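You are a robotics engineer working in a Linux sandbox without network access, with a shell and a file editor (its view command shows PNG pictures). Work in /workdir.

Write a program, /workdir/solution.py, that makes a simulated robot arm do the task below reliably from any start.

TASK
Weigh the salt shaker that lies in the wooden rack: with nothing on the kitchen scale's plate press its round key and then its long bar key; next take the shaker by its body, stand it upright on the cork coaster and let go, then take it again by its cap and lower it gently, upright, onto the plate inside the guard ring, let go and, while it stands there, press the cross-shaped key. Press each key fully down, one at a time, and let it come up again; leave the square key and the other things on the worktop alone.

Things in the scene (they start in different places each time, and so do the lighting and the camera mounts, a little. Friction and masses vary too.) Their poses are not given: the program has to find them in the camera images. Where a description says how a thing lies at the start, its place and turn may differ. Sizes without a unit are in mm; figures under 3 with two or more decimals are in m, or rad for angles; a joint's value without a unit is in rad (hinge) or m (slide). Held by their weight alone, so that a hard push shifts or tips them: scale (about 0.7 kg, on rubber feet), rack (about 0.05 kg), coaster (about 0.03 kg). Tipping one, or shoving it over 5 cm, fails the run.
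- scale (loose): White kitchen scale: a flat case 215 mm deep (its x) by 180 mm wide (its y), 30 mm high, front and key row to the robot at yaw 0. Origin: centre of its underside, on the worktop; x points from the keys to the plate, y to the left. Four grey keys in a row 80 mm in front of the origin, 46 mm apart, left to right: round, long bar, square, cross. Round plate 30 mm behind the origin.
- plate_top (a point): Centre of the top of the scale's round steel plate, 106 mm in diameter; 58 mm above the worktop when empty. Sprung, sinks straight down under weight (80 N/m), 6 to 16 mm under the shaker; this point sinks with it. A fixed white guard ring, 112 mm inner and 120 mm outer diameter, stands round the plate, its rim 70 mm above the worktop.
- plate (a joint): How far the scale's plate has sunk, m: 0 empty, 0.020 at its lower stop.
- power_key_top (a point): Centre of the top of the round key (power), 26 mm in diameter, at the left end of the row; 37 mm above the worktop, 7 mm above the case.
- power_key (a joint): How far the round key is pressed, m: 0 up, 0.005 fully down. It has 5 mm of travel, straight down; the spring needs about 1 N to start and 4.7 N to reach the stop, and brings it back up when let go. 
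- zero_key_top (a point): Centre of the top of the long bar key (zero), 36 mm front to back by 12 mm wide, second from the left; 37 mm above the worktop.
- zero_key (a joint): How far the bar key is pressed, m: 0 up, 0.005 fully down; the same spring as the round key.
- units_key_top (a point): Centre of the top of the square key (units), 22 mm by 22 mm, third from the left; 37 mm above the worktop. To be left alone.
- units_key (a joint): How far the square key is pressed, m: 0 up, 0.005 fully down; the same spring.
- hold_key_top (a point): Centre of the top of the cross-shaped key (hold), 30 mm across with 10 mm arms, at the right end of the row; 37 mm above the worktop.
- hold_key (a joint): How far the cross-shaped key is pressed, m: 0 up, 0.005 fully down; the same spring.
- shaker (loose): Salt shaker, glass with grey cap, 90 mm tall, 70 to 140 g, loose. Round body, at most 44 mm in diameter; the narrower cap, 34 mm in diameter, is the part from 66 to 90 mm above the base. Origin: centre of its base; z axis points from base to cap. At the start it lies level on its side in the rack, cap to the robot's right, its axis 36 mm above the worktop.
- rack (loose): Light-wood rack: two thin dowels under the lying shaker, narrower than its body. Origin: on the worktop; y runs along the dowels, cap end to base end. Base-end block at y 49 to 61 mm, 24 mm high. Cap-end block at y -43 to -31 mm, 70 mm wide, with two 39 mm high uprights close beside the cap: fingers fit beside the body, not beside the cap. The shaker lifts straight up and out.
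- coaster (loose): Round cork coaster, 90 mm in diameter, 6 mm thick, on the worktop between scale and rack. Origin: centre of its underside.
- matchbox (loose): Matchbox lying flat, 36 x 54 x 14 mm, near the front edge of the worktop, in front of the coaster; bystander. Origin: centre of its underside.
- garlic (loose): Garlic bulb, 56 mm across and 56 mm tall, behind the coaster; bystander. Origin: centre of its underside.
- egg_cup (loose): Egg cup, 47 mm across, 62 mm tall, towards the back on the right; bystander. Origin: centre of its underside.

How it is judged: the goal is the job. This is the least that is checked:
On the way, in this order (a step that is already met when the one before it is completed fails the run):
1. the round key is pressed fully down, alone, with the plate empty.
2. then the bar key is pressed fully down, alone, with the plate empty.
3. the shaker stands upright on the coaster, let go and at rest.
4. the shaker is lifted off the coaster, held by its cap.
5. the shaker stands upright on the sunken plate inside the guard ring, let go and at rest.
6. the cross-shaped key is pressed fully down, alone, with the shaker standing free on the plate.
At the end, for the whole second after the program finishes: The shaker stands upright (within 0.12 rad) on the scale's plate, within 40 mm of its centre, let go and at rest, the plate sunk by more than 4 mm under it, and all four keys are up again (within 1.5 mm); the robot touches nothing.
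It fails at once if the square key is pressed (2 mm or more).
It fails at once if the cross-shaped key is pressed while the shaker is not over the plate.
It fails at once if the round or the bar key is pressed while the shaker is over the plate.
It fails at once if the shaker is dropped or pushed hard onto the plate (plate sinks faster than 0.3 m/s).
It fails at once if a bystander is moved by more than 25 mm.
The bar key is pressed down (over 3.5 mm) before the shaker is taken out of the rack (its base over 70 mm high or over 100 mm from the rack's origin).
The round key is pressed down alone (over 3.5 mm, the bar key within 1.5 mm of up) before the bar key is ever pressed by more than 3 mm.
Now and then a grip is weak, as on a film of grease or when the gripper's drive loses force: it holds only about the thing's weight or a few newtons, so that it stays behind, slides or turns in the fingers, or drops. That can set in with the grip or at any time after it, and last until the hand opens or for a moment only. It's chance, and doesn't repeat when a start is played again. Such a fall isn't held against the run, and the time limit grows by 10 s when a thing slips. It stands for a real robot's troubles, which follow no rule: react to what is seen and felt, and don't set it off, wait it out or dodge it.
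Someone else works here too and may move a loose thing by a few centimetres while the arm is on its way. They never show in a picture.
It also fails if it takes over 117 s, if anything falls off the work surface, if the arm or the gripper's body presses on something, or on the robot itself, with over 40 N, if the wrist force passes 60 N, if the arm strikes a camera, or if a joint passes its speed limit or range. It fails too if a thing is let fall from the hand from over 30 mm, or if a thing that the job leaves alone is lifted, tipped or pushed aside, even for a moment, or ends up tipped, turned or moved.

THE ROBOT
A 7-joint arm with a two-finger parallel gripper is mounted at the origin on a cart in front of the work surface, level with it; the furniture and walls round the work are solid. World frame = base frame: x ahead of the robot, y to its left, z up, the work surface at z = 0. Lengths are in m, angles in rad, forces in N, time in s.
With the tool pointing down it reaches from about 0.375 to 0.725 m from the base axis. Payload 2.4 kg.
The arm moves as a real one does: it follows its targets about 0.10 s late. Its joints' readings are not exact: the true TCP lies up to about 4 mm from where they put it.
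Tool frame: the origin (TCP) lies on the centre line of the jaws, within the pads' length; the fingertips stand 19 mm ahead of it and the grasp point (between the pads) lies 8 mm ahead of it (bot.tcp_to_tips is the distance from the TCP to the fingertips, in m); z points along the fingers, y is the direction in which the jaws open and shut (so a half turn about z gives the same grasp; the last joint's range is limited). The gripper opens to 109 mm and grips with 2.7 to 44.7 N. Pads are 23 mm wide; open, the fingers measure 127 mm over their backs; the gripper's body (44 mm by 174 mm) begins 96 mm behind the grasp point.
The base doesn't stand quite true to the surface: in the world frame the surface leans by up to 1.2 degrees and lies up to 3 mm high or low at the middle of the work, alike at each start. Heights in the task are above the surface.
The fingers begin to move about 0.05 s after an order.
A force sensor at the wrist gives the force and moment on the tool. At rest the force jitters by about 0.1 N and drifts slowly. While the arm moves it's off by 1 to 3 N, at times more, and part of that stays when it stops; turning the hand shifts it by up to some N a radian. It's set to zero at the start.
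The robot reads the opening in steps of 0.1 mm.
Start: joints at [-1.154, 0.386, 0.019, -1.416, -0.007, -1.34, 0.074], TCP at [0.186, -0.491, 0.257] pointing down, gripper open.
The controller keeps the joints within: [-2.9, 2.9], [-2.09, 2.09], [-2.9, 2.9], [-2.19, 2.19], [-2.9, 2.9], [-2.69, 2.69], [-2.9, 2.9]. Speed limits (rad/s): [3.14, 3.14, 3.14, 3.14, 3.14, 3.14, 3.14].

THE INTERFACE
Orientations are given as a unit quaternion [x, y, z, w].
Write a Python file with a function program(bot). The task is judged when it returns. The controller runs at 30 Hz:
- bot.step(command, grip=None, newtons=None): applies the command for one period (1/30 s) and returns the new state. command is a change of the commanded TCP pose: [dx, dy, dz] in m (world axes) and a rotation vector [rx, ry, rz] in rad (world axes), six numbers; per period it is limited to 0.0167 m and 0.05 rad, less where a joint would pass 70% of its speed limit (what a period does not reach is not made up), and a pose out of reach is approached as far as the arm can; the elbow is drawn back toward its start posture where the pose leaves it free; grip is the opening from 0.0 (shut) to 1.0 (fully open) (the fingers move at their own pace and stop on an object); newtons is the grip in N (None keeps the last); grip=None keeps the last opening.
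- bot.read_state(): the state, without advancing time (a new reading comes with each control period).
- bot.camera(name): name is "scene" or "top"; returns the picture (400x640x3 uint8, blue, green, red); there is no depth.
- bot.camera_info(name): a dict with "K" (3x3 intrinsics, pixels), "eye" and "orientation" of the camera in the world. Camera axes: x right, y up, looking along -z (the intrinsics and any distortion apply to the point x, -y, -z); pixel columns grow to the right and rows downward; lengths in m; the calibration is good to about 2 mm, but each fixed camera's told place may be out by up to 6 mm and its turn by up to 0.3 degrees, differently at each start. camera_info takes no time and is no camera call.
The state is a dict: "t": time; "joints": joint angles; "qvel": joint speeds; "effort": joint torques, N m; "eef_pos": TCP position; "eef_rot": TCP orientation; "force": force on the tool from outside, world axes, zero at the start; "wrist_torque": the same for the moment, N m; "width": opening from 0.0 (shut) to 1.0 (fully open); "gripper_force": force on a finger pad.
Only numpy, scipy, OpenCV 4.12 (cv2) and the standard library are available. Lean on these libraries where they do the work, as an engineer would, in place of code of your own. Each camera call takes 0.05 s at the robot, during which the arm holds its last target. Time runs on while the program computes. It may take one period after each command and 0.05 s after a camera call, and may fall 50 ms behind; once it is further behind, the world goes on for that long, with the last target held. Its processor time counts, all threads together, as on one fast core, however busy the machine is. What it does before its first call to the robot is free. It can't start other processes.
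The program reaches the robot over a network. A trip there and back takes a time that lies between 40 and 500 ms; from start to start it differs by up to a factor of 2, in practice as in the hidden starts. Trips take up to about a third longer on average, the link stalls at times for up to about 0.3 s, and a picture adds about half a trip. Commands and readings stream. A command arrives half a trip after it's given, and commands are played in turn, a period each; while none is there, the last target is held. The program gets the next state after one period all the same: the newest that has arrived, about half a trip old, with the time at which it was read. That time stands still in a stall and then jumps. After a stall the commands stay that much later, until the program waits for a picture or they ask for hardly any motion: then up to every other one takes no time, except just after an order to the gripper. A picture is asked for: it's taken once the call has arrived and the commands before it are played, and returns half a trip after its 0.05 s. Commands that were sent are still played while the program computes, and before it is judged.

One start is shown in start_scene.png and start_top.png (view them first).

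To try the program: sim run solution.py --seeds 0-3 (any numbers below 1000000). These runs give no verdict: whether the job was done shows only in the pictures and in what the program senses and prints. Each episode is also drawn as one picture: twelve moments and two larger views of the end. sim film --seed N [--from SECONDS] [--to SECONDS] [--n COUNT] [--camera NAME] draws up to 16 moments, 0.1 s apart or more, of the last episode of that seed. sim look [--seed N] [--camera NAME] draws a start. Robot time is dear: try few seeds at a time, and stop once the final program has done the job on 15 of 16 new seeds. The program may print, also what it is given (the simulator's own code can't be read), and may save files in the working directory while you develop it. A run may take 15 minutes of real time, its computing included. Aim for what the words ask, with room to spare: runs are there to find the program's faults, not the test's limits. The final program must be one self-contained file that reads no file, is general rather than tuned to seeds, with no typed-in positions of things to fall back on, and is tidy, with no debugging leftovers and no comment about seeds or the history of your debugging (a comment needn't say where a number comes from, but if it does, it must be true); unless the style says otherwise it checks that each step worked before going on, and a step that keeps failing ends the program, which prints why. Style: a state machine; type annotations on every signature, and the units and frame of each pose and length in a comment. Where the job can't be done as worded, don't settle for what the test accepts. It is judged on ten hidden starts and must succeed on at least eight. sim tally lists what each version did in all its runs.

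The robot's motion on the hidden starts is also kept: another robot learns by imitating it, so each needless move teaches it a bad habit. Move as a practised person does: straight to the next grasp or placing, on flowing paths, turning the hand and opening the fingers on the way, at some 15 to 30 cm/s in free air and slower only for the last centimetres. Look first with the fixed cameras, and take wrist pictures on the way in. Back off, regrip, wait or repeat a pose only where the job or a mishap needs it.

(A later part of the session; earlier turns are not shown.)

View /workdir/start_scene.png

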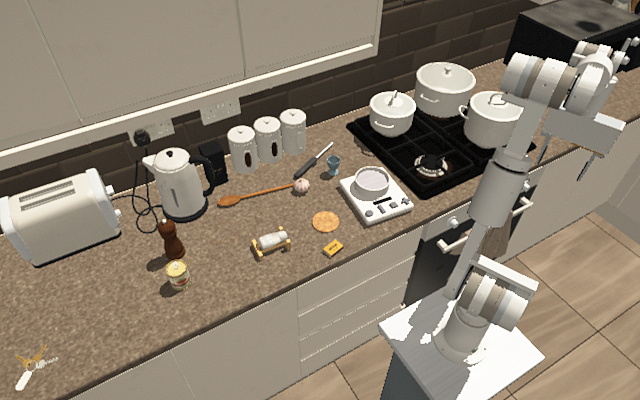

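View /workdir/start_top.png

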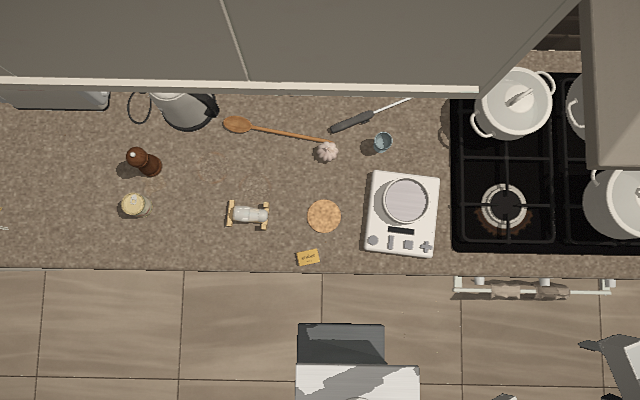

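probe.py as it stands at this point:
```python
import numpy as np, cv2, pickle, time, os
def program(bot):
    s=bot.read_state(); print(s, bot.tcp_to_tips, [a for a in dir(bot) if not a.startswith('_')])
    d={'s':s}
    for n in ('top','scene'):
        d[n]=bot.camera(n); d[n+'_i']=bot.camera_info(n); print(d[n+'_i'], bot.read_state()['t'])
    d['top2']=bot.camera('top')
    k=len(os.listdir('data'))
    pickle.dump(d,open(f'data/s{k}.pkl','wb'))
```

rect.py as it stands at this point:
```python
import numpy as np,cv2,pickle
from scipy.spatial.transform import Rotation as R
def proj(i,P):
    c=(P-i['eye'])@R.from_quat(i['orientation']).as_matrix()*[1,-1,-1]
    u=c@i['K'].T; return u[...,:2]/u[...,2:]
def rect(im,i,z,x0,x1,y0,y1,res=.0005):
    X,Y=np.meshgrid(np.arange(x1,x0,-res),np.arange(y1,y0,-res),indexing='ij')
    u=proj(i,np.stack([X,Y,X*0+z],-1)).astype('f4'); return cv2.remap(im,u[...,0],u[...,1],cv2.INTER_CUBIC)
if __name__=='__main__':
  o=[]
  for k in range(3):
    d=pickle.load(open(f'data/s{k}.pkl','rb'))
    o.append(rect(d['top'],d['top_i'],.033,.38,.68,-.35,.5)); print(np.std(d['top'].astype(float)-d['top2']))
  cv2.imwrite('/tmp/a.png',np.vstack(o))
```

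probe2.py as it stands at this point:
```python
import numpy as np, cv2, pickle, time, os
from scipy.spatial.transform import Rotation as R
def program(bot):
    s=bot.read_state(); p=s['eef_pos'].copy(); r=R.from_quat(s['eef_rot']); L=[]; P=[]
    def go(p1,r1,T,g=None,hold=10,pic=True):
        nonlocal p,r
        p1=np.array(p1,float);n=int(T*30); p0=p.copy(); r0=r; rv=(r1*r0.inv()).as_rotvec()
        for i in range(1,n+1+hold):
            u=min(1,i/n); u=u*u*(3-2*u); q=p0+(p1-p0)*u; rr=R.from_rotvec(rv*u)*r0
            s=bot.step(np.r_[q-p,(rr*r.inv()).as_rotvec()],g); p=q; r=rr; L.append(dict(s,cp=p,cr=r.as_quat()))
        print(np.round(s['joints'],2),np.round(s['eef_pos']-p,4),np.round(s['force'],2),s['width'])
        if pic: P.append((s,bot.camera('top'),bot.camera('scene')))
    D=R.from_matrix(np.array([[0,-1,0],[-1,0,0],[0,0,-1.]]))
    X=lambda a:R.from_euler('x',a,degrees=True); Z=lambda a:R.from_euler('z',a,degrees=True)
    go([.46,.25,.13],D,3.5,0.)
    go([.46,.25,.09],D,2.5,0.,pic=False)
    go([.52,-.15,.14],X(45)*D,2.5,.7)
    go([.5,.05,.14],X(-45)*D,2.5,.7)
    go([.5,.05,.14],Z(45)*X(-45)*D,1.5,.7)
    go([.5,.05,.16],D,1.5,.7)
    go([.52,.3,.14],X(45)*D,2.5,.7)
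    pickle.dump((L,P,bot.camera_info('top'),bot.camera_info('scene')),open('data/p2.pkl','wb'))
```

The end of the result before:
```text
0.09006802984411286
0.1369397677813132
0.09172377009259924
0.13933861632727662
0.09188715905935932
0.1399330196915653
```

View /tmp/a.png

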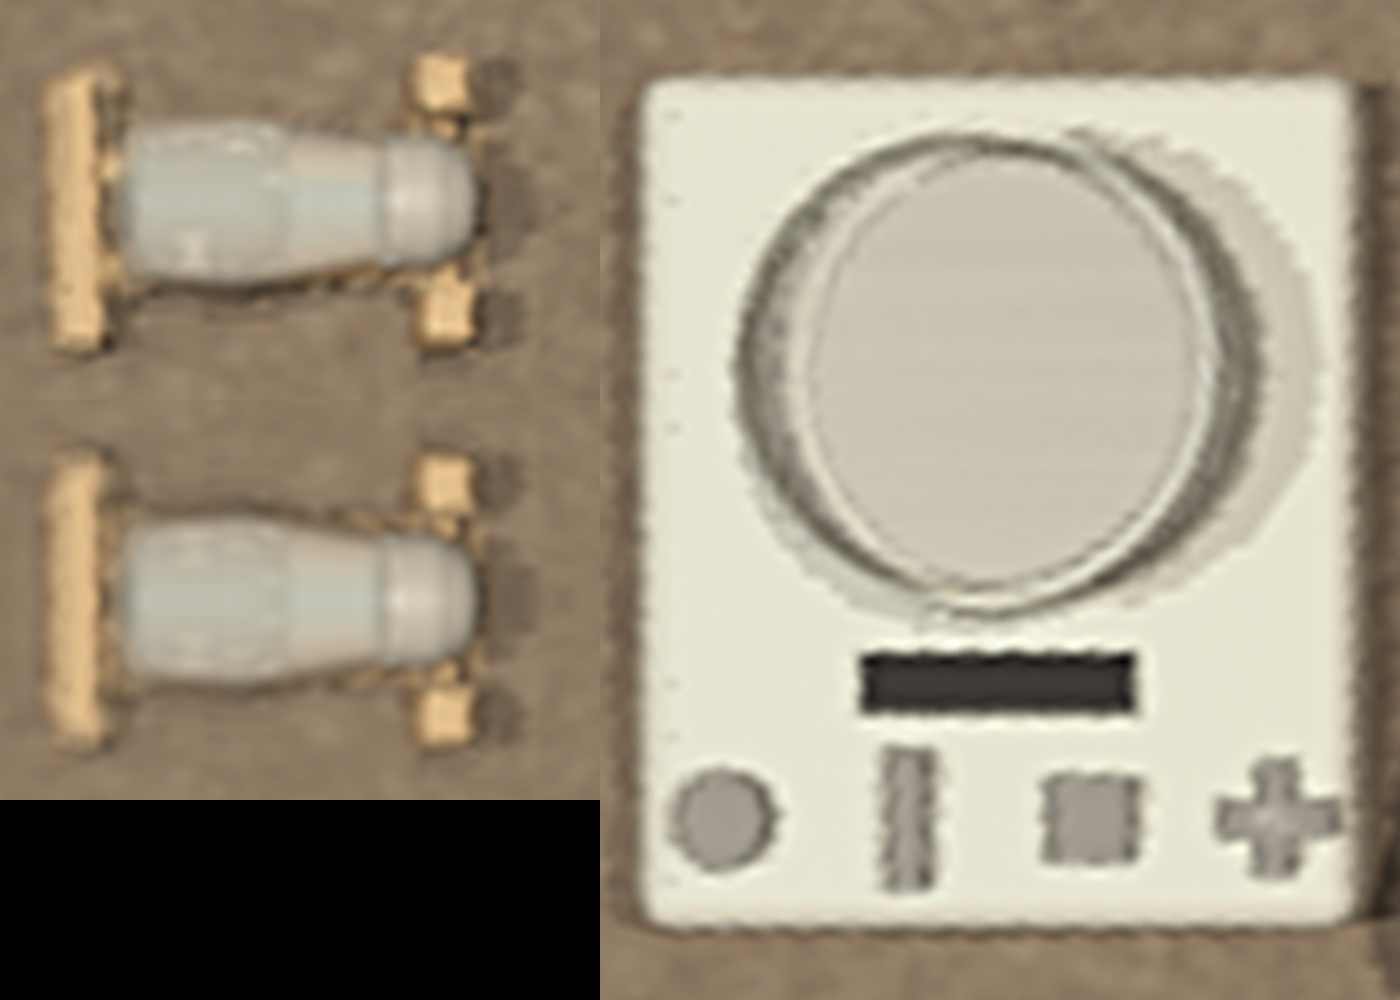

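```bash
cd /workdir; cat > vis.py <<'E'
from __future__ import annotations

from dataclasses import dataclass, replace
from enum import Enum, auto
from typing import Any, Callable, Optional, Sequence

import cv2
import numpy as np
from scipy.ndimage import convolve1d
from scipy.spatial.transform import Rotation, Slerp

Array = np.ndarray
AHEAD, LEFT, UP = np.eye(3)  # unit axes

# ---------------------------------------------------------------- the things

CASE_HEIGHT = 0.030  # m above the worktop
KEY_HEIGHT = 0.037  # m above the worktop
KEY_TRAVEL = 0.005  # m
ROUND_KEY = np.array([-0.080, 0.069, KEY_HEIGHT])  # m, scale frame
BAR_KEY = np.array([-0.080, 0.023, KEY_HEIGHT])  # m, scale frame
SQUARE_KEY = np.array([-0.080, -0.023, KEY_HEIGHT])  # m, scale frame
CROSS_KEY = np.array([-0.080, -0.069, KEY_HEIGHT])  # m, scale frame
PLATE_TOP = np.array([0.030, 0.0, 0.058])  # m, scale frame, plate empty
RIM_HEIGHT = 0.070  # m above the worktop
COASTER_RADIUS = 0.045  # m
COASTER_HEIGHT = 0.006  # m
# The shaker frame used here has its origin halfway up the axis and z towards the cap.
SHAKER_HALF = 0.045  # m, base to origin
SHAKER_RADIUS = 0.022  # m
SHAKER_PROFILE = np.array(  # m: (height above the base, radius)
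    [(0.0, 0.018), (0.005, 0.0195), (0.025, 0.0215), (0.038, 0.0212),
     (0.080, 0.0165), (0.086, 0.013), (0.090, 0.007)])
RACK_AXIS_HEIGHT = 0.036  # m above the worktop

# ------------------------------------------------------------------- the arm

JOINT_AXES = np.array([UP, LEFT, UP, -LEFT, UP, -LEFT, UP])  # each in its link's frame
JOINT_OFFSETS = np.array(  # m, each in the frame of the link before it
    [(0, 0, 0), (0, 0, 0.2258), (0, 0.0636, 0), (0, 0, 0.4676),
     (0, -0.0632, 0), (0, 0, 0.356), (0, -0.036, 0)])
ARM_CAPSULES = (  # link, two ends (m, link frame), radius (m)
    (2, (0, 0, 0), (0, 0, 0.4676), 0.070),
    (3, (0, 0.03, 0), (0, -0.09, 0), 0.085),
    (4, (0, 0, 0), (0, 0, 0.24), 0.062),
    (4, (0, 0, 0.24), (0, 0, 0.356), 0.040),
    (5, (0, 0.03, 0), (0, -0.05, 0), 0.052),
    (6, (0, 0, 0), (0, 0, 0.16), 0.036))
FULL_OPENING = 0.109  # m
TCP_TO_TIPS = 0.019  # m, along the tool's z
TCP_TO_GRASP = 0.008  # m, along the tool's z


@dataclass(frozen=True)
class Pose:
    """A frame: pos in m and rot, both in the world frame unless said otherwise."""
    pos: Array
    rot: Rotation

    def at(self, point: Array) -> Array:
        """World position (m) of points given in this frame (m)."""
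        return self.pos + np.asarray(point) @ self.rot.as_matrix().T

    def moved(self, shift: Array) -> Pose:
        """This pose shifted by a world vector (m)."""
        return Pose(self.pos + shift, self.rot)

    def __mul__(self, other: Pose) -> Pose:
        return Pose(self.at(other.pos), self.rot * other.rot)

    def inv(self) -> Pose:
        return Pose(-self.rot.inv().apply(self.pos), self.rot.inv())

    def axis(self, local: Array) -> Array:
        """World direction of one of this frame's axes."""
        return self.rot.as_matrix() @ local


def turn(axis: Array, angle: float) -> Rotation:
    """Rotation by angle (rad) about a unit axis."""
    return Rotation.from_rotvec(axis * angle)


def tool_pose(state: dict) -> Pose:
    """The measured TCP pose (m, world)."""
    return Pose(np.array(state["eef_pos"]), Rotation.from_quat(state["eef_rot"]))


def link_poses(joints: Array) -> list[Pose]:
    """The seven link frames (m, world) at the given joint angles (rad)."""
    poses = [Pose(np.zeros(3), Rotation.identity())]
    for offset, axis, angle in zip(JOINT_OFFSETS, JOINT_AXES, joints):
        poses.append(poses[-1] * Pose(offset, turn(axis, angle)))
    return poses[1:]


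def box_corners(low: Sequence[float], high: Sequence[float]) -> Array:
    """The eight corners (m) of an axis-aligned box."""
    return np.stack(np.meshgrid(*zip(low, high)), -1).reshape(-1, 3)


def hand_boxes(opening: float) -> list[Array]:
    """Corners (m, tool frame) of the gripper's body and fingers at an opening (m)."""
    finger = box_corners((-0.0115, opening / 2, -0.090), (0.0115, opening / 2 + 0.009, TCP_TO_TIPS))
    return [box_corners((-0.024, -0.089, -0.185), (0.024, 0.089, -0.086)), finger, finger * (1, -1, 1)]


# -------------------------------------------------------------------- vision

@dataclass(frozen=True)
class Camera:
    """A fixed pinhole camera; pose in m, world."""
    name: str
    intrinsics: Array  # pixels
    pose: Pose

    def project(self, points: Array) -> Array:
        """Pixels of world points (m)."""
        rays = ((points - self.pose.pos) @ self.pose.rot.as_matrix() * (1, -1, -1)) @ self.intrinsics.T
        return rays[..., :2] / rays[..., 2:]

    def arm_mask(self, state: dict, shape: tuple[int, int]) -> Array:
        """The pixels that the arm and hand cover."""
        mask = np.zeros(shape, np.uint8)
        links = link_poses(state["joints"])
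        for link, start, end, radius in ARM_CAPSULES:
            ends = links[link].at(np.array([start, end]))
            depth = ((self.pose.pos - ends) @ self.pose.axis(UP)).min()
            pixels = np.rint(self.project(ends)).astype(int).tolist()
            cv2.line(mask, *pixels, 1, int(2 * radius * self.intrinsics[0, 0] / depth))
        for box in hand_boxes(state["width"] * FULL_OPENING):
            pixels = np.rint(self.project(tool_pose(state).at(box))).astype(np.int32)
            cv2.fillConvexPoly(mask, cv2.convexHull(pixels), 1)
        return cv2.dilate(mask, np.ones((3, 3), np.uint8)) > 0


class View:
    """One picture as log-colour feature maps, NaN where the arm is in the way."""

    def __init__(self, camera: Camera, image: Array, state: dict) -> None:
        self.camera = camera
        self.colour = cv2.log(cv2.GaussianBlur(image.astype(np.float32), (3, 3), 0.6) + 10)
        self.colour[camera.arm_mask(state, image.shape[:2])] = np.nan

    def feature(self, weights: tuple[float, float, float]) -> Array:
        """A weighted sum of log blue, green and red."""
        return cv2.transform(self.colour, np.float32([weights]))


Outline = tuple[Array, Array]  # pixels and their unit normals, pointing to the low side of the feature


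@dataclass(frozen=True)
class Model:
    """A thing's outline in a picture and the colour feature that steps down across it."""
    outline: Callable[[Camera, Pose], Outline]
    weights: tuple[float, float, float]


@dataclass(frozen=True)
class Fit:
    pose: Pose  # m, world
    match: float  # mean edge strength on the visible outline, at most 1
    seen: float  # visible share of the outline, summed over the views


def sample_polygon(corners: Array, count: int) -> Outline:
    """Evenly spaced points on an anticlockwise polygon, and their outward normals."""
    sides = np.roll(corners, -1, axis=0) - corners
    lengths = np.linalg.norm(sides, axis=1)
    ends = np.cumsum(lengths)
    along = (np.arange(count) + 0.5) * ends[-1] / count
    side = np.searchsorted(ends, along)
    tangents = sides[side] / lengths[side, None]
    return corners[side] + tangents * (along - ends[side] + lengths[side])[:, None], tangents[:, ::-1] * (1, -1)


def circle(radius: float, count: int = 24) -> Array:
    """Corners (m) of an anticlockwise polygon round the origin."""
    angles = np.linspace(0, 2 * np.pi, count, endpoint=False)
    return radius * np.c_[np.cos(angles), np.sin(angles)]


def rectangle(depth: float, width: float) -> Array:
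    """Corners (m) of an anticlockwise rectangle round the origin."""
    return np.array([(1, 1), (-1, 1), (-1, -1), (1, -1)]) * (depth / 2, width / 2)


def flat_outline(parts: Sequence[tuple[Array, float, int, int]]) -> Callable[[Camera, Pose], Outline]:
    """Outline of level polygons: (corners, height, samples, +1 if bright inside); m, thing's frame."""
    points, normals = [], []
    for corners, height, count, sign in parts:
        xy, outward = sample_polygon(corners, count)
        points.append(np.c_[xy, np.full(count, height)])
        normals.append(np.c_[sign * outward, np.zeros(count)])
    points, normals = np.vstack(points), np.vstack(normals)

    def outline(camera: Camera, pose: Pose) -> Outline:
        pixels, beside = camera.project(pose.at(np.array([points, points + 0.001 * normals])))
        return pixels, (beside - pixels) / np.linalg.norm(beside - pixels, axis=1, keepdims=True)
    return outline


SHAKER_POINTS = np.vstack(  # m, shaker frame
    [np.c_[circle(radius), np.full(24, height - SHAKER_HALF)] for height, radius in SHAKER_PROFILE])


def shaker_outline(camera: Camera, pose: Pose) -> Outline:
    """The shaker's silhouette at a pose (m, world)."""
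    hull = cv2.convexHull(camera.project(pose.at(SHAKER_POINTS)).astype(np.float32))
    return sample_polygon(hull[:, 0], 48)


CROSS = np.vstack([np.array([(0.015, -0.005), (0.015, 0.005), (0.005, 0.005)]) @ turn(UP, a).as_matrix()[:2, :2].T
                   for a in np.arange(4) * np.pi / 2])  # m, key frame
SCALE = Model(flat_outline([
    (rectangle(0.213, 0.178), CASE_HEIGHT - 0.002, 56, 1),
    (rectangle(0.015, 0.068) + (-0.046, 0), CASE_HEIGHT, 24, -1),
    (circle(0.013) + ROUND_KEY[:2], KEY_HEIGHT - 0.003, 12, -1),
    (rectangle(0.036, 0.012) + BAR_KEY[:2], KEY_HEIGHT - 0.003, 12, -1),
    (rectangle(0.022, 0.022) + SQUARE_KEY[:2], KEY_HEIGHT - 0.003, 12, -1),
    (CROSS + CROSS_KEY[:2], KEY_HEIGHT - 0.003, 12, -1)]), (2.0, 2.0, 0.0))
COASTER = Model(flat_outline([(circle(COASTER_RADIUS, 48), COASTER_HEIGHT - 0.001, 48, 1)]), (-2.5, 0.0, 5.0))
SHAKER = Model(shaker_outline, (6.0, 0.0, -4.0))


def edge_strength(feature: Array, outline: Outline, shifts: Array, reach: float) -> Array:
    """Saturated step of a feature across an outline, for each of its shifts; all in pixels."""
    pixels, normals = outline
    sides = [cv2.remap(feature, (shifts[:, None] + pixels + side * normals).astype(np.float32), None,
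                       cv2.INTER_LINEAR, borderValue=np.nan) for side in (-reach, reach)]
    return np.tanh(sides[0] - sides[1])


def fit(model: Model, views: Sequence[View], guess: Pose, spans: Array, swing: float = 0.0,
        swing_axis: Array = UP, step: float = 0.006) -> Fit:
    """Coarse-to-fine search for the pose whose outline matches the views best.

    It covers guess +- each row of spans (m, world) and +- swing (rad) about swing_axis (world),
    beginning on a grid of the given step (m).
    """
    features = [view.feature(model.weights) for view in views]
    lengths = np.linalg.norm(spans, axis=1)
    directions = spans / lengths[:, None]
    best = guess
    while step > 0.0006:
        ticks = [np.arange(-n, n + 1) * step for n in np.rint(lengths / step)]
        places = best.pos + np.stack(np.meshgrid(*ticks), -1).reshape(-1, len(spans)) @ directions
        angle_step = step / 0.06
        turns = np.rint(swing / angle_step)
        rotations = [turn(swing_axis, a) * best.rot for a in np.arange(-turns, turns + 1) * angle_step]
        scores = np.zeros((len(rotations), len(places)))
        for view, feature in zip(views, features):
            shifts = view.camera.project(places) - view.camera.project(best.pos)
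            for row, rotation in zip(scores, rotations):
                outline = model.outline(view.camera, Pose(best.pos, rotation))
                row += np.nansum(edge_strength(feature, outline, shifts, max(0.9, 280 * step)) - 0.2, axis=1)
        rotation, place = np.unravel_index(scores.argmax(), scores.shape)
        best = Pose(places[place], rotations[rotation])
        lengths, swing, step = np.full(len(spans), 1.5 * step), 1.5 * angle_step if swing else 0.0, step / 2
    edges = np.hstack([edge_strength(feature, model.outline(view.camera, best), np.zeros((1, 2)), 1.3)
                       for view, feature in zip(views, features)])
    visible = np.isfinite(edges)
    return Fit(best, float(edges[visible].sum() / max(visible.sum(), 1)), float(visible.mean() * len(views)))


def level_spans(x: float, y: Optional[float] = None) -> Array:
    """Search spans (m, world) along the worktop."""
    return np.array([x * AHEAD, (y or x) * LEFT])
E
cat > t1.py <<'E'
from vis import *
import pickle,time
np.set_printoptions(precision=4,suppress=True,linewidth=160)
def cam(n,i): return Camera(n,i['K'],Pose(i['eye'],Rotation.from_quat(i['orientation'])))
def draw(im,c,items,st=None,f=4,box=(180,110,480,310)):
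    x0,y0,x1,y1=box
    o=cv2.resize(im[y0:y1,x0:x1],None,fx=f,fy=f,interpolation=cv2.INTER_CUBIC)
    if st is not None:
        m=cv2.resize(c.arm_mask(st,im.shape[:2])[y0:y1,x0:x1].astype('u1'),None,fx=f,fy=f,interpolation=0)
        cv2.drawContours(o,cv2.findContours(m,cv2.RETR_LIST,1)[0],-1,(255,0,0),1)
    for m,p in items:
        for u in m.outline(c,p)[0]: cv2.circle(o,tuple(np.rint((u-(x0,y0)+.5)*f-.5).astype(int).tolist()),1,(0,0,255),-1)
    return o
if __name__=='__main__':
  out=[]
  for k in range(3):
    d=pickle.load(open(f'data/s{k}.pkl','rb'));C={n:cam(n,d[n+'_i']) for n in('top','scene')}
    t=time.process_time();V={n:View(C[n],d[n],d['s']) for n in C};print(time.process_time()-t)
    it={'top':[],'scene':[]}
    for m,z,r,sw in((SCALE,0,Rotation.identity(),.45),(COASTER,0,Rotation.identity(),0),(SHAKER,.036,turn(AHEAD,np.pi/2),.45)):
        t=time.process_time();f=fit(m,[V['top']],Pose(np.array([.55,.1,z]),r),level_spans(.15,.42),sw,step=.009);t1=time.process_time()
        g=fit(m,[V['scene']],f.pose,level_spans(.03),sw/3);t2=time.process_time()
        print(f.pose.pos,round(f.match,2),round(g.match,2),g.pose.pos-f.pose.pos,(g.pose.rot*f.pose.rot.inv()).as_rotvec()[2],t1-t,t2-t1)
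        it['top'].append((m,f.pose));it['scene'].append((m,g.pose))
    out.append(np.hstack([draw(d[n],C[n],it[n],f=3) for n in C]))
  cv2.imwrite('/tmp/a.png',np.vstack(out))
  L,P,a,b=pickle.load(open('data/p2.pkl','rb'))
  cv2.imwrite('/tmp/b.png',np.vstack([np.hstack([draw(P[i+j][c],cam('',(0,a,b)[c]),[],P[i+j][0],2,(180,60,480,320)) for j in range(3)]) for i in (0,3) for c in (1,2)]))
E
python3 t1.py
```

View /tmp/a.png

View /tmp/b.png

```text
0.025372718000000072
[ 0.541  -0.1137  0.    ] 0.94 0.86 [ 0.     -0.0015  0.    ] -0.012500000000000006 0.3585298859999999 0.013809868000000058
[0.5129 0.1079 0.    ] 0.9 0.91 [ 0.0053 -0.003   0.    ] 0.0 0.015784073999999926 0.002541603000000059
[0.5489 0.3362 0.036 ] 0.86 0.95 [ 0.0068 -0.0052  0.    ] 0.0 0.08584553899999992 0.011155154999999972
0.010827220999999998
[0.5568 0.3869 0.    ] 0.96 0.94 [-0.009  -0.0015  0.    ] 0.0 0.19775623899999983 0.017889269999999957
[0.5545 0.1765 0.    ] 0.86 0.93 [-0.0112 -0.0008  0.    ] 0.0 0.014368387999999843 0.002441865999999848
[ 0.5624 -0.0102  0.036 ] 0.85 0.94 [-0.015  0.     0.   ] -0.012500000000000006 0.0912114009999998 0.009446572999999958
0.008149652999999812
[0.55   0.3194 0.    ] 0.92 0.93 [-0.009  0.006  0.   ] 0.0 0.21233454200000024 0.013059155999999739
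[0.532  0.1203 0.    ] 0.85 0.95 [-0.0105  0.0082  0.    ] 0.0 0.012489186000000263 0.002698079999999603
[ 0.5635 -0.089   0.036 ] 0.77 0.93 [-0.0143  0.0127  0.    ] -0.050000000000000086 0.07868028800000015 0.009527385999999805
```

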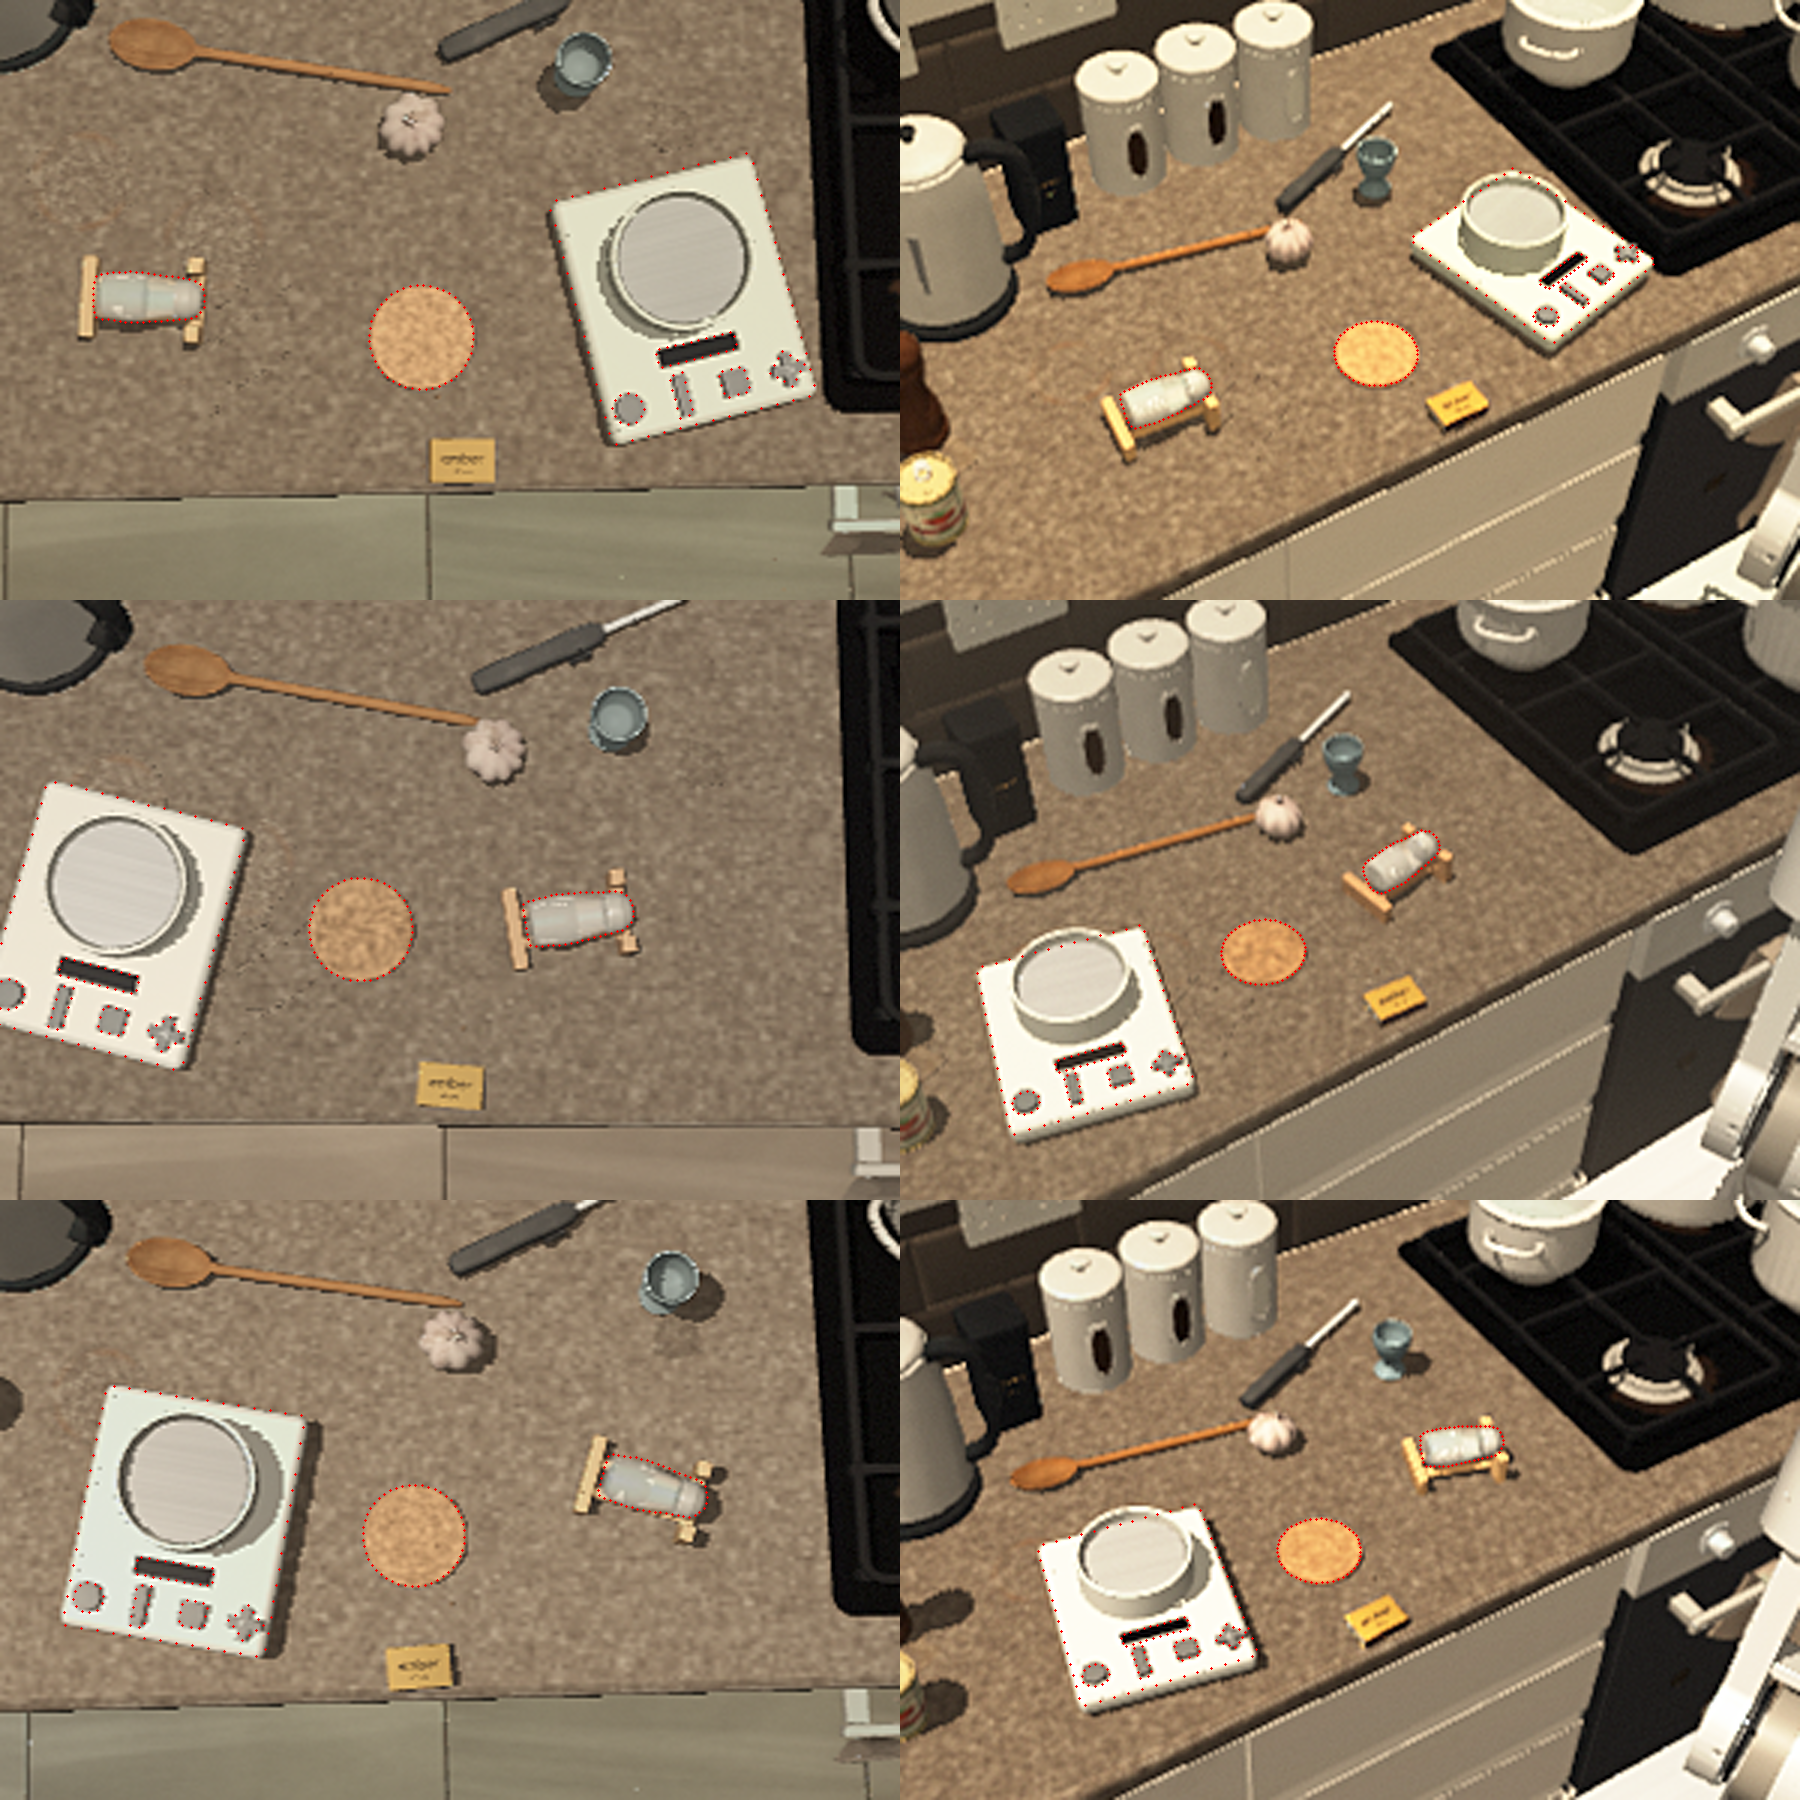

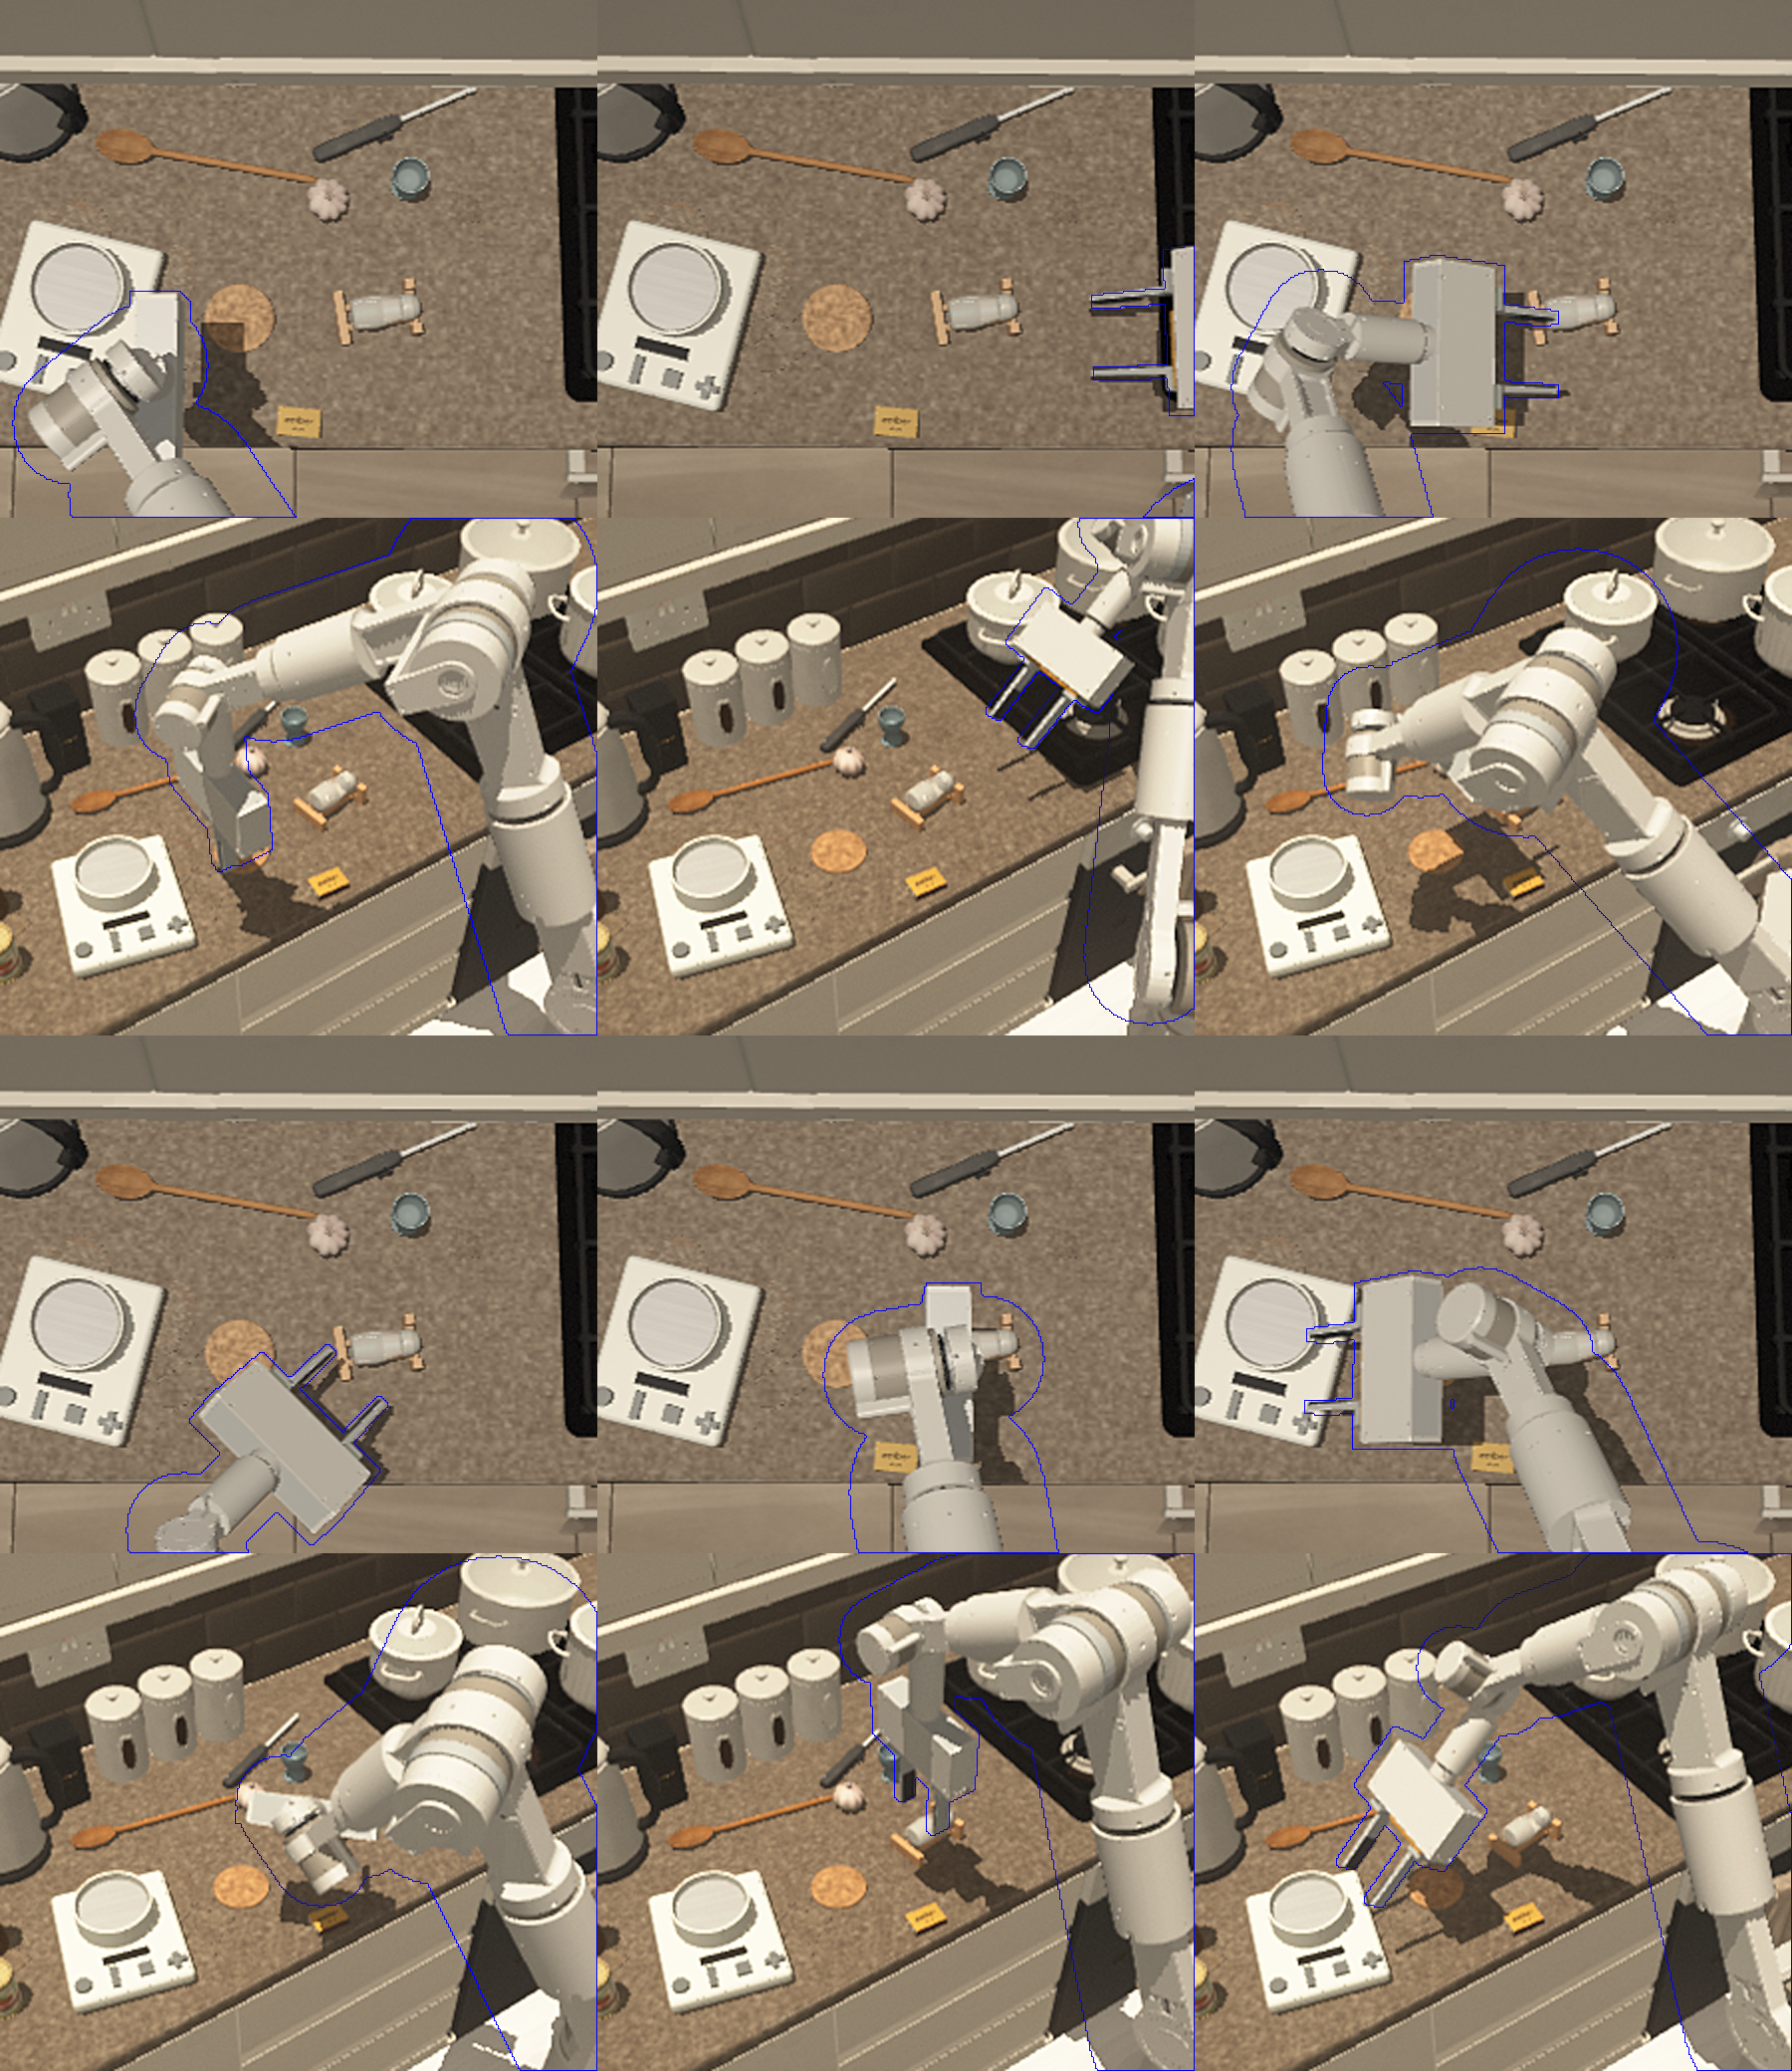

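```bash
cd /workdir; python3 - <<'E'
s=open('vis.py').read()
a=s.index("    (2, (0, 0, 0), (0, 0, 0.4676)");b=s.index("FULL_OPENING")
s=s[:a]+"""    (2, (0, 0, 0), (0, 0, 0.4676), 0.056),
    (3, (0, 0.01, 0), (0, -0.07, 0), 0.066),
    (4, (0, 0, 0), (0, 0, 0.22), 0.046),
    (4, (0, 0, 0.22), (0, 0, 0.356), 0.026),
    (5, (0, 0.025, 0), (0, -0.025, 0), 0.040),
    (6, (0, 0, 0), (0, 0, 0.14), 0.028))
"""+s[b:]
s=s.replace("(-0.024, -0.089, -0.185), (0.024, 0.089, -0.086)","(-0.023, -0.088, -0.175), (0.023, 0.088, -0.087)")
open('vis.py','w').write(s)
E
cat > main0.py <<'E'

PERIOD=1/30
SLOPE=np.array([0,0.018,0]); 
def on_top(p,h=0.): return np.array([p[0],p[1],h+SLOPE[1]*(p[1]-.12)])
DOWN=Rotation.from_matrix([[0,-1,0],[-1,0,0],[0,0,-1]])
class Arm:
    def __init__(self,bot):
        self.bot=bot; self.state=bot.read_state(); self.target=tool_pose(self.state)
    def command(self,pose,opening=None,newtons=None):
        d=np.r_[pose.pos-self.target.pos,(pose.rot*self.target.rot.inv()).as_rotvec()]
        self.state=self.bot.step(d,None if opening is None else opening/FULL_OPENING,newtons); self.target=pose
    def follow(self,legs,opening=None,blend=.4):
        poses=[self.target]+[p for p,_ in legs]; T=[0]
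        for a,(b,v) in zip(poses,legs):
            T.append(T[-1]+max(np.linalg.norm(b.pos-a.pos)/v,(b.rot*a.rot.inv()).magnitude()/1.0,PERIOD))
        w=np.hanning(round(blend/PERIOD)+2)[1:-1];h=len(w)//2
        t=np.clip(np.arange(1-h,np.ceil(T[-1]/PERIOD)+h+1)*PERIOD,0,T[-1])
        pos=np.column_stack([np.interp(t,T,c) for c in np.array([p.pos for p in poses]).T])
        rv=(Slerp(T,Rotation.concatenate([p.rot for p in poses]))(t)*poses[0].rot.inv()).as_rotvec()
        for r in convolve1d(np.c_[pos,rv],w/w.sum(),axis=0,mode='nearest'):
            self.command(Pose(r[:3],Rotation.from_rotvec(r[3:])*poses[0].rot),opening)
    def wait(self,T,o=None,n=None):
        for _ in range(round(T/PERIOD)): self.command(self.target,o,n)
    def push(self,force,floor,base,v=.015,lead=.004):
        for i in range(150):
            z=min(self.target.pos[2],max(self.target.pos[2]-v*PERIOD,self.state['eef_pos'][2]-lead-i*.00002,floor))
            self.command(self.target.moved(UP*(z-self.target.pos[2])))
            if self.state['force'][2]-base>force: return True
        return False
def program(bot):
    arm=Arm(bot); C={}
    for n in('top','scene'):
        i=bot.camera_info(n);C[n]=Camera(n,i['K'],Pose(i['eye'],Rotation.from_quat(i['orientation'])))
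    def look(*names):
        ims=[bot.camera(n) for n in names]; arm.state=bot.read_state(); 
        print('look',round(arm.state['t'],2),(arm.state['eef_pos']-arm.target.pos).round(4),np.abs(arm.state['qvel']).max().round(3))
        return [View(C[n],im,arm.state) for n,im in zip(names,ims)]
    t,s=look('top','scene');F=[];dd=[]
    for m,z,r,sw in((SCALE,0,Rotation.identity(),.4),(COASTER,0,Rotation.identity(),0),(SHAKER,.036,turn(AHEAD,np.pi/2),.4)):
        f=fit(m,[t],Pose(np.array([.55,.12,z]),r),level_spans(.12,.40),sw,step=.009)
        f=fit(m,[t],Pose(on_top(f.pose.pos,z),f.pose.rot),level_spans(.006),sw/4)
        g=fit(m,[s],f.pose,level_spans(.03),sw/3);dd.append(g.pose.pos-f.pose.pos);F.append(f.pose)
    print(np.round(dd,4)); d=np.mean(dd,0)
    C['top']=replace(C['top'],pose=C['top'].pose.moved(.45*d));C['scene']=replace(C['scene'],pose=C['scene'].pose.moved(-.55*d))
    scale,coaster,shaker=[f.moved(.45*d) for f in F]
    arm.target=arm.target.moved(np.array([0,-.0018,.0008]))
    def re(m,p,V,sw):
        f=fit(m,V,p,level_spans(.05),sw);print('  re',(f.pose.pos-p.pos).round(4),round(f.match,2),round(f.seen,2));return f.pose
    def press(key,hover,via=[]):
        nonlocal scale
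        kp=lambda h:Pose(on_top(scale.at(key),KEY_HEIGHT+TCP_TO_TIPS+h),scale.rot*DOWN)
        arm.follow(via+[(kp(hover),.27)],0.)
        scale=re(SCALE,scale,look('top','scene'),.2); b=arm.state['force'][2]
        arm.follow([(kp(.009),.12)])
        print(arm.push(8,kp(-.02).pos[2],b),arm.state['eef_pos']-kp(0).pos,kp(0).pos); arm.wait(.3)
        return kp
    kp=press(ROUND_KEY,.05)
    kp=press(BAR_KEY,.02,[(kp(.02),.12)])
    def body():
        a=shaker.axis(UP); z=-(a+UP)/2**.5; y=np.cross(a,UP); r=Rotation.from_matrix(np.c_[np.cross(y,z),y,z])
        return Pose(shaker.pos-.010*a-TCP_TO_GRASP*z,r)
    g=body(); pre=g.moved(UP*.075+shaker.axis(UP)*.03)
    arm.follow([(kp(.07),.2),(pre,.27)],.08)
    shaker=re(SHAKER,shaker,look('top','scene'),.2); g=body()
    arm.follow([(g.moved(UP*.035+shaker.axis(UP)*.015),.15),(g,.08)])
    arm.wait(.9,0.,25.); print('w',arm.state['width']*109,arm.state['gripper_force'],arm.state['force'])
    held=g.inv()*shaker
    arm.follow([(g.moved(UP*.07),.15)]); look('top','scene')
    def stand(h): return Pose(on_top(coaster.pos,COASTER_HEIGHT+SHAKER_HALF+h),Rotation.identity())*held.inv()
    arm.follow([(stand(.07),.25),(stand(.04),.15)])
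    coaster=re(COASTER,coaster,look('top','scene'),0); b=arm.state['force'][2]
    arm.follow([(stand(.010),.1)]); print(arm.push(3,stand(-.02).pos[2],b,lead=.003),arm.state['eef_pos']-stand(0).pos); arm.wait(.3)
    shaker=tool_pose(arm.state)*held; shaker=Pose(on_top(shaker.pos,COASTER_HEIGHT+SHAKER_HALF),Rotation.identity())
    arm.wait(.4,.07)
    cap=lambda h:Pose(shaker.pos+UP*(.025+TCP_TO_TIPS+h),DOWN)
    arm.follow([(cap(.03),.15)]); re(SHAKER,shaker,look('top','scene'),0)
    arm.follow([(cap(0),.08)]); arm.wait(.9,0.,25.); print('w',arm.state['width']*109,arm.state['gripper_force'],arm.state['force'])
    pl=lambda h:Pose(on_top(scale.at(PLATE_TOP),PLATE_TOP[2]+.07+TCP_TO_TIPS+h),scale.rot*DOWN)
    arm.follow([(cap(.085),.15),(pl(.035),.25)])
    scale=re(SCALE,scale,look('top','scene'),.2)
    arm.follow([(pl(.008),.1),(pl(-.013),.02)]);arm.wait(.4); look('scene');arm.wait(.5,.06)
    up=pl(.03);
    kp=lambda h:Pose(on_top(scale.at(CROSS_KEY),KEY_HEIGHT+TCP_TO_TIPS+h),scale.rot*DOWN)
    arm.follow([(up,.15),(kp(.11),.2)])
    kp=press(CROSS_KEY,.05)
    arm.follow([(kp(.08),.15)]); look('top','scene')
E
cat > rec.py <<'E'


_program=program
def program(bot):
    import pickle,os,traceback
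    class B:
        tcp_to_tips=bot.tcp_to_tips
        def __init__(s): s.L=[];s.P=[]
        def step(s,c,grip=None,newtons=None):
            st=bot.step(c,grip,newtons); s.L.append(dict(st,cmd=np.array(c),grip=grip)); return st
        def read_state(s): return bot.read_state()
        def camera_info(s,n): return bot.camera_info(n)
        def camera(s,n):
            im=bot.camera(n); s.P.append((n,im,bot.read_state())); return im
    b=B(); I={n:bot.camera_info(n) for n in('top','scene')}
    try: _program(b)
    except Exception: print(traceback.format_exc())
    finally:
        name='data/r%05d.pkl'%int(abs(I['top']['eye'][0]*1e7)%1e5); print(name)
        pickle.dump(dict(L=b.L,P=b.P,I=I),open(name,'wb'))
E
cat vis.py main0.py rec.py > dev.py; sim run dev.py --seeds 0-1
```

```text
seed 0: ran (41.93 s, 0.34 s of it while the program computed)
  peaks (forces smoothed over 0.04 s; joint_speed as a share of its limit): {'wrist_N': 20.13, 'joint_speed': 0.43}
  printed:
    look 0.53 [-0. -0.  0.] 0.003
    [[-0.0128  0.      0.    ]
     [-0.012  -0.0008  0.    ]
     [-0.0143 -0.0007  0.    ]]
    look 5.45 [-0.0007  0.0007  0.0007] 0.005
      re [0. 0. 0.] 0.92 1.77
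    True [ 0.00039678  0.00045126 -0.00564023] [0.48991752 0.47191782 0.06233452]
    look 9.61 [-0.0005  0.0011  0.0003] 0.007
      re [0.     0.0007 0.    ] 0.91 1.46
    True [ 4.25463747e-06  7.19293773e-05 -5.33286818e-03] [0.47881572 0.42802759 0.0615445 ]
    look 15.11 [-0.      0.0016  0.0004] 0.005
      re [ 0.     -0.0008  0.    ] 0.9 1.94
    w 41.75130394857668 25.00009899923043 [ 0.91089279 -0.63499163  1.92916548]
    look 18.61 [0.     0.0001 0.0004] 0.004
    look 21.38 [-0.      0.0003  0.0005] 0.005
      re [ 0.     -0.0008  0.    ] 0.8 0.67
    True [ 0.00019349 -0.00035676 -0.00455154]
    look 26.5 [-0.0002  0.0016  0.    ] 0.007
      re [-0.0015 -0.0038  0.    ] 0.95 0.85
    w 31.94530762167126 25.00403925992032 [1.02928859 0.090252   1.03978287]
    look 30.78 [-0.0002  0.0002  0.0008] 0.004
      re [ 0.0007 -0.0008  0.    ] 0.89 1.2
    look 33.39 [ 0.     -0.      0.0002] 0.002
    look 36.47 [0.0003 0.0002 0.0007] 0.004
      re [-0.0007  0.      0.    ] 0.9 1.23
    True [ 1.00084580e-05  4.62986621e-05 -4.81295311e-03] [0.45661212 0.33799713 0.05992395]
    look 40.56 [-0.0001 -0.0001  0.0001] 0.004
    data/r03083.pkl
seed 1: ran (39.58 s, 0.63 s of it while the program computed)
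  peaks (forces smoothed over 0.04 s; joint_speed as a share of its limit): {'wrist_N': 29.17, 'joint_speed': 0.33}
  printed:
    look 0.47 [0. 0. 0.] 0.005
    [[ 0.003  -0.003   0.    ]
     [ 0.0053 -0.003   0.    ]
     [ 0.0038 -0.003   0.    ]]
    look 3.87 [0.0001 0.0002 0.0005] 0.004
      re [-0.0007  0.0008  0.    ] 0.95 0.97
    True [ 4.14917585e-05  5.63051181e-05 -3.26754384e-03] [ 0.44867213 -0.06593772  0.05265312]
    look 7.69 [-0.0002  0.0011  0.0004] 0.007
      re [0. 0. 0.] 0.88 0.91
    True [ 7.74694547e-06  6.32339660e-05 -3.28623304e-03] [ 0.45899866 -0.10973969  0.05186469]
    look 12.8 [ 0.0003 -0.0007  0.0001] 0.007
      re [ 0.     -0.0008  0.    ] 0.92 1.67
    w 41.75130394857668 25.000264957052423 [-0.0515903   0.15679703 -0.32902974]
    look 16.4 [ 0.     -0.0001  0.0003] 0.005
    look 19.19 [0.0001 0.0001 0.0005] 0.004
      re [0. 0. 0.] 0.91 0.65
    True [ 0.00017373 -0.00026857 -0.00675107]
    look 24.3 [0.     0.0012 0.0001] 0.009
      re [-0.0022  0.0008  0.    ] 0.92 0.77
    w 31.94530762167126 25.010587455335553 [0.53047902 0.10755336 1.70597097]
    look 28.57 [-0.0006  0.0022  0.0005] 0.005
      re [-0.0008 -0.0008  0.    ] 0.82 1.21
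    look 31.01 [ 0.     -0.      0.0004] 0.002
    look 34.08 [0.0003 0.0003 0.0007] 0.005
      re [ 0.0007 -0.0008  0.    ] 0.83 1.84
    True [-5.27190126e-05 -2.02232966e-04 -2.89611803e-03] [ 0.47946081 -0.2019593   0.05020473]
    look 38.12 [-0.0001  0.0001  0.0002] 0.004
    data/r00437.pkl
seed 0 drawn, picture: /workdir/pics/film_6_0.png
seed 1 drawn, picture: /workdir/pics/film_6_1.png
2 run
```

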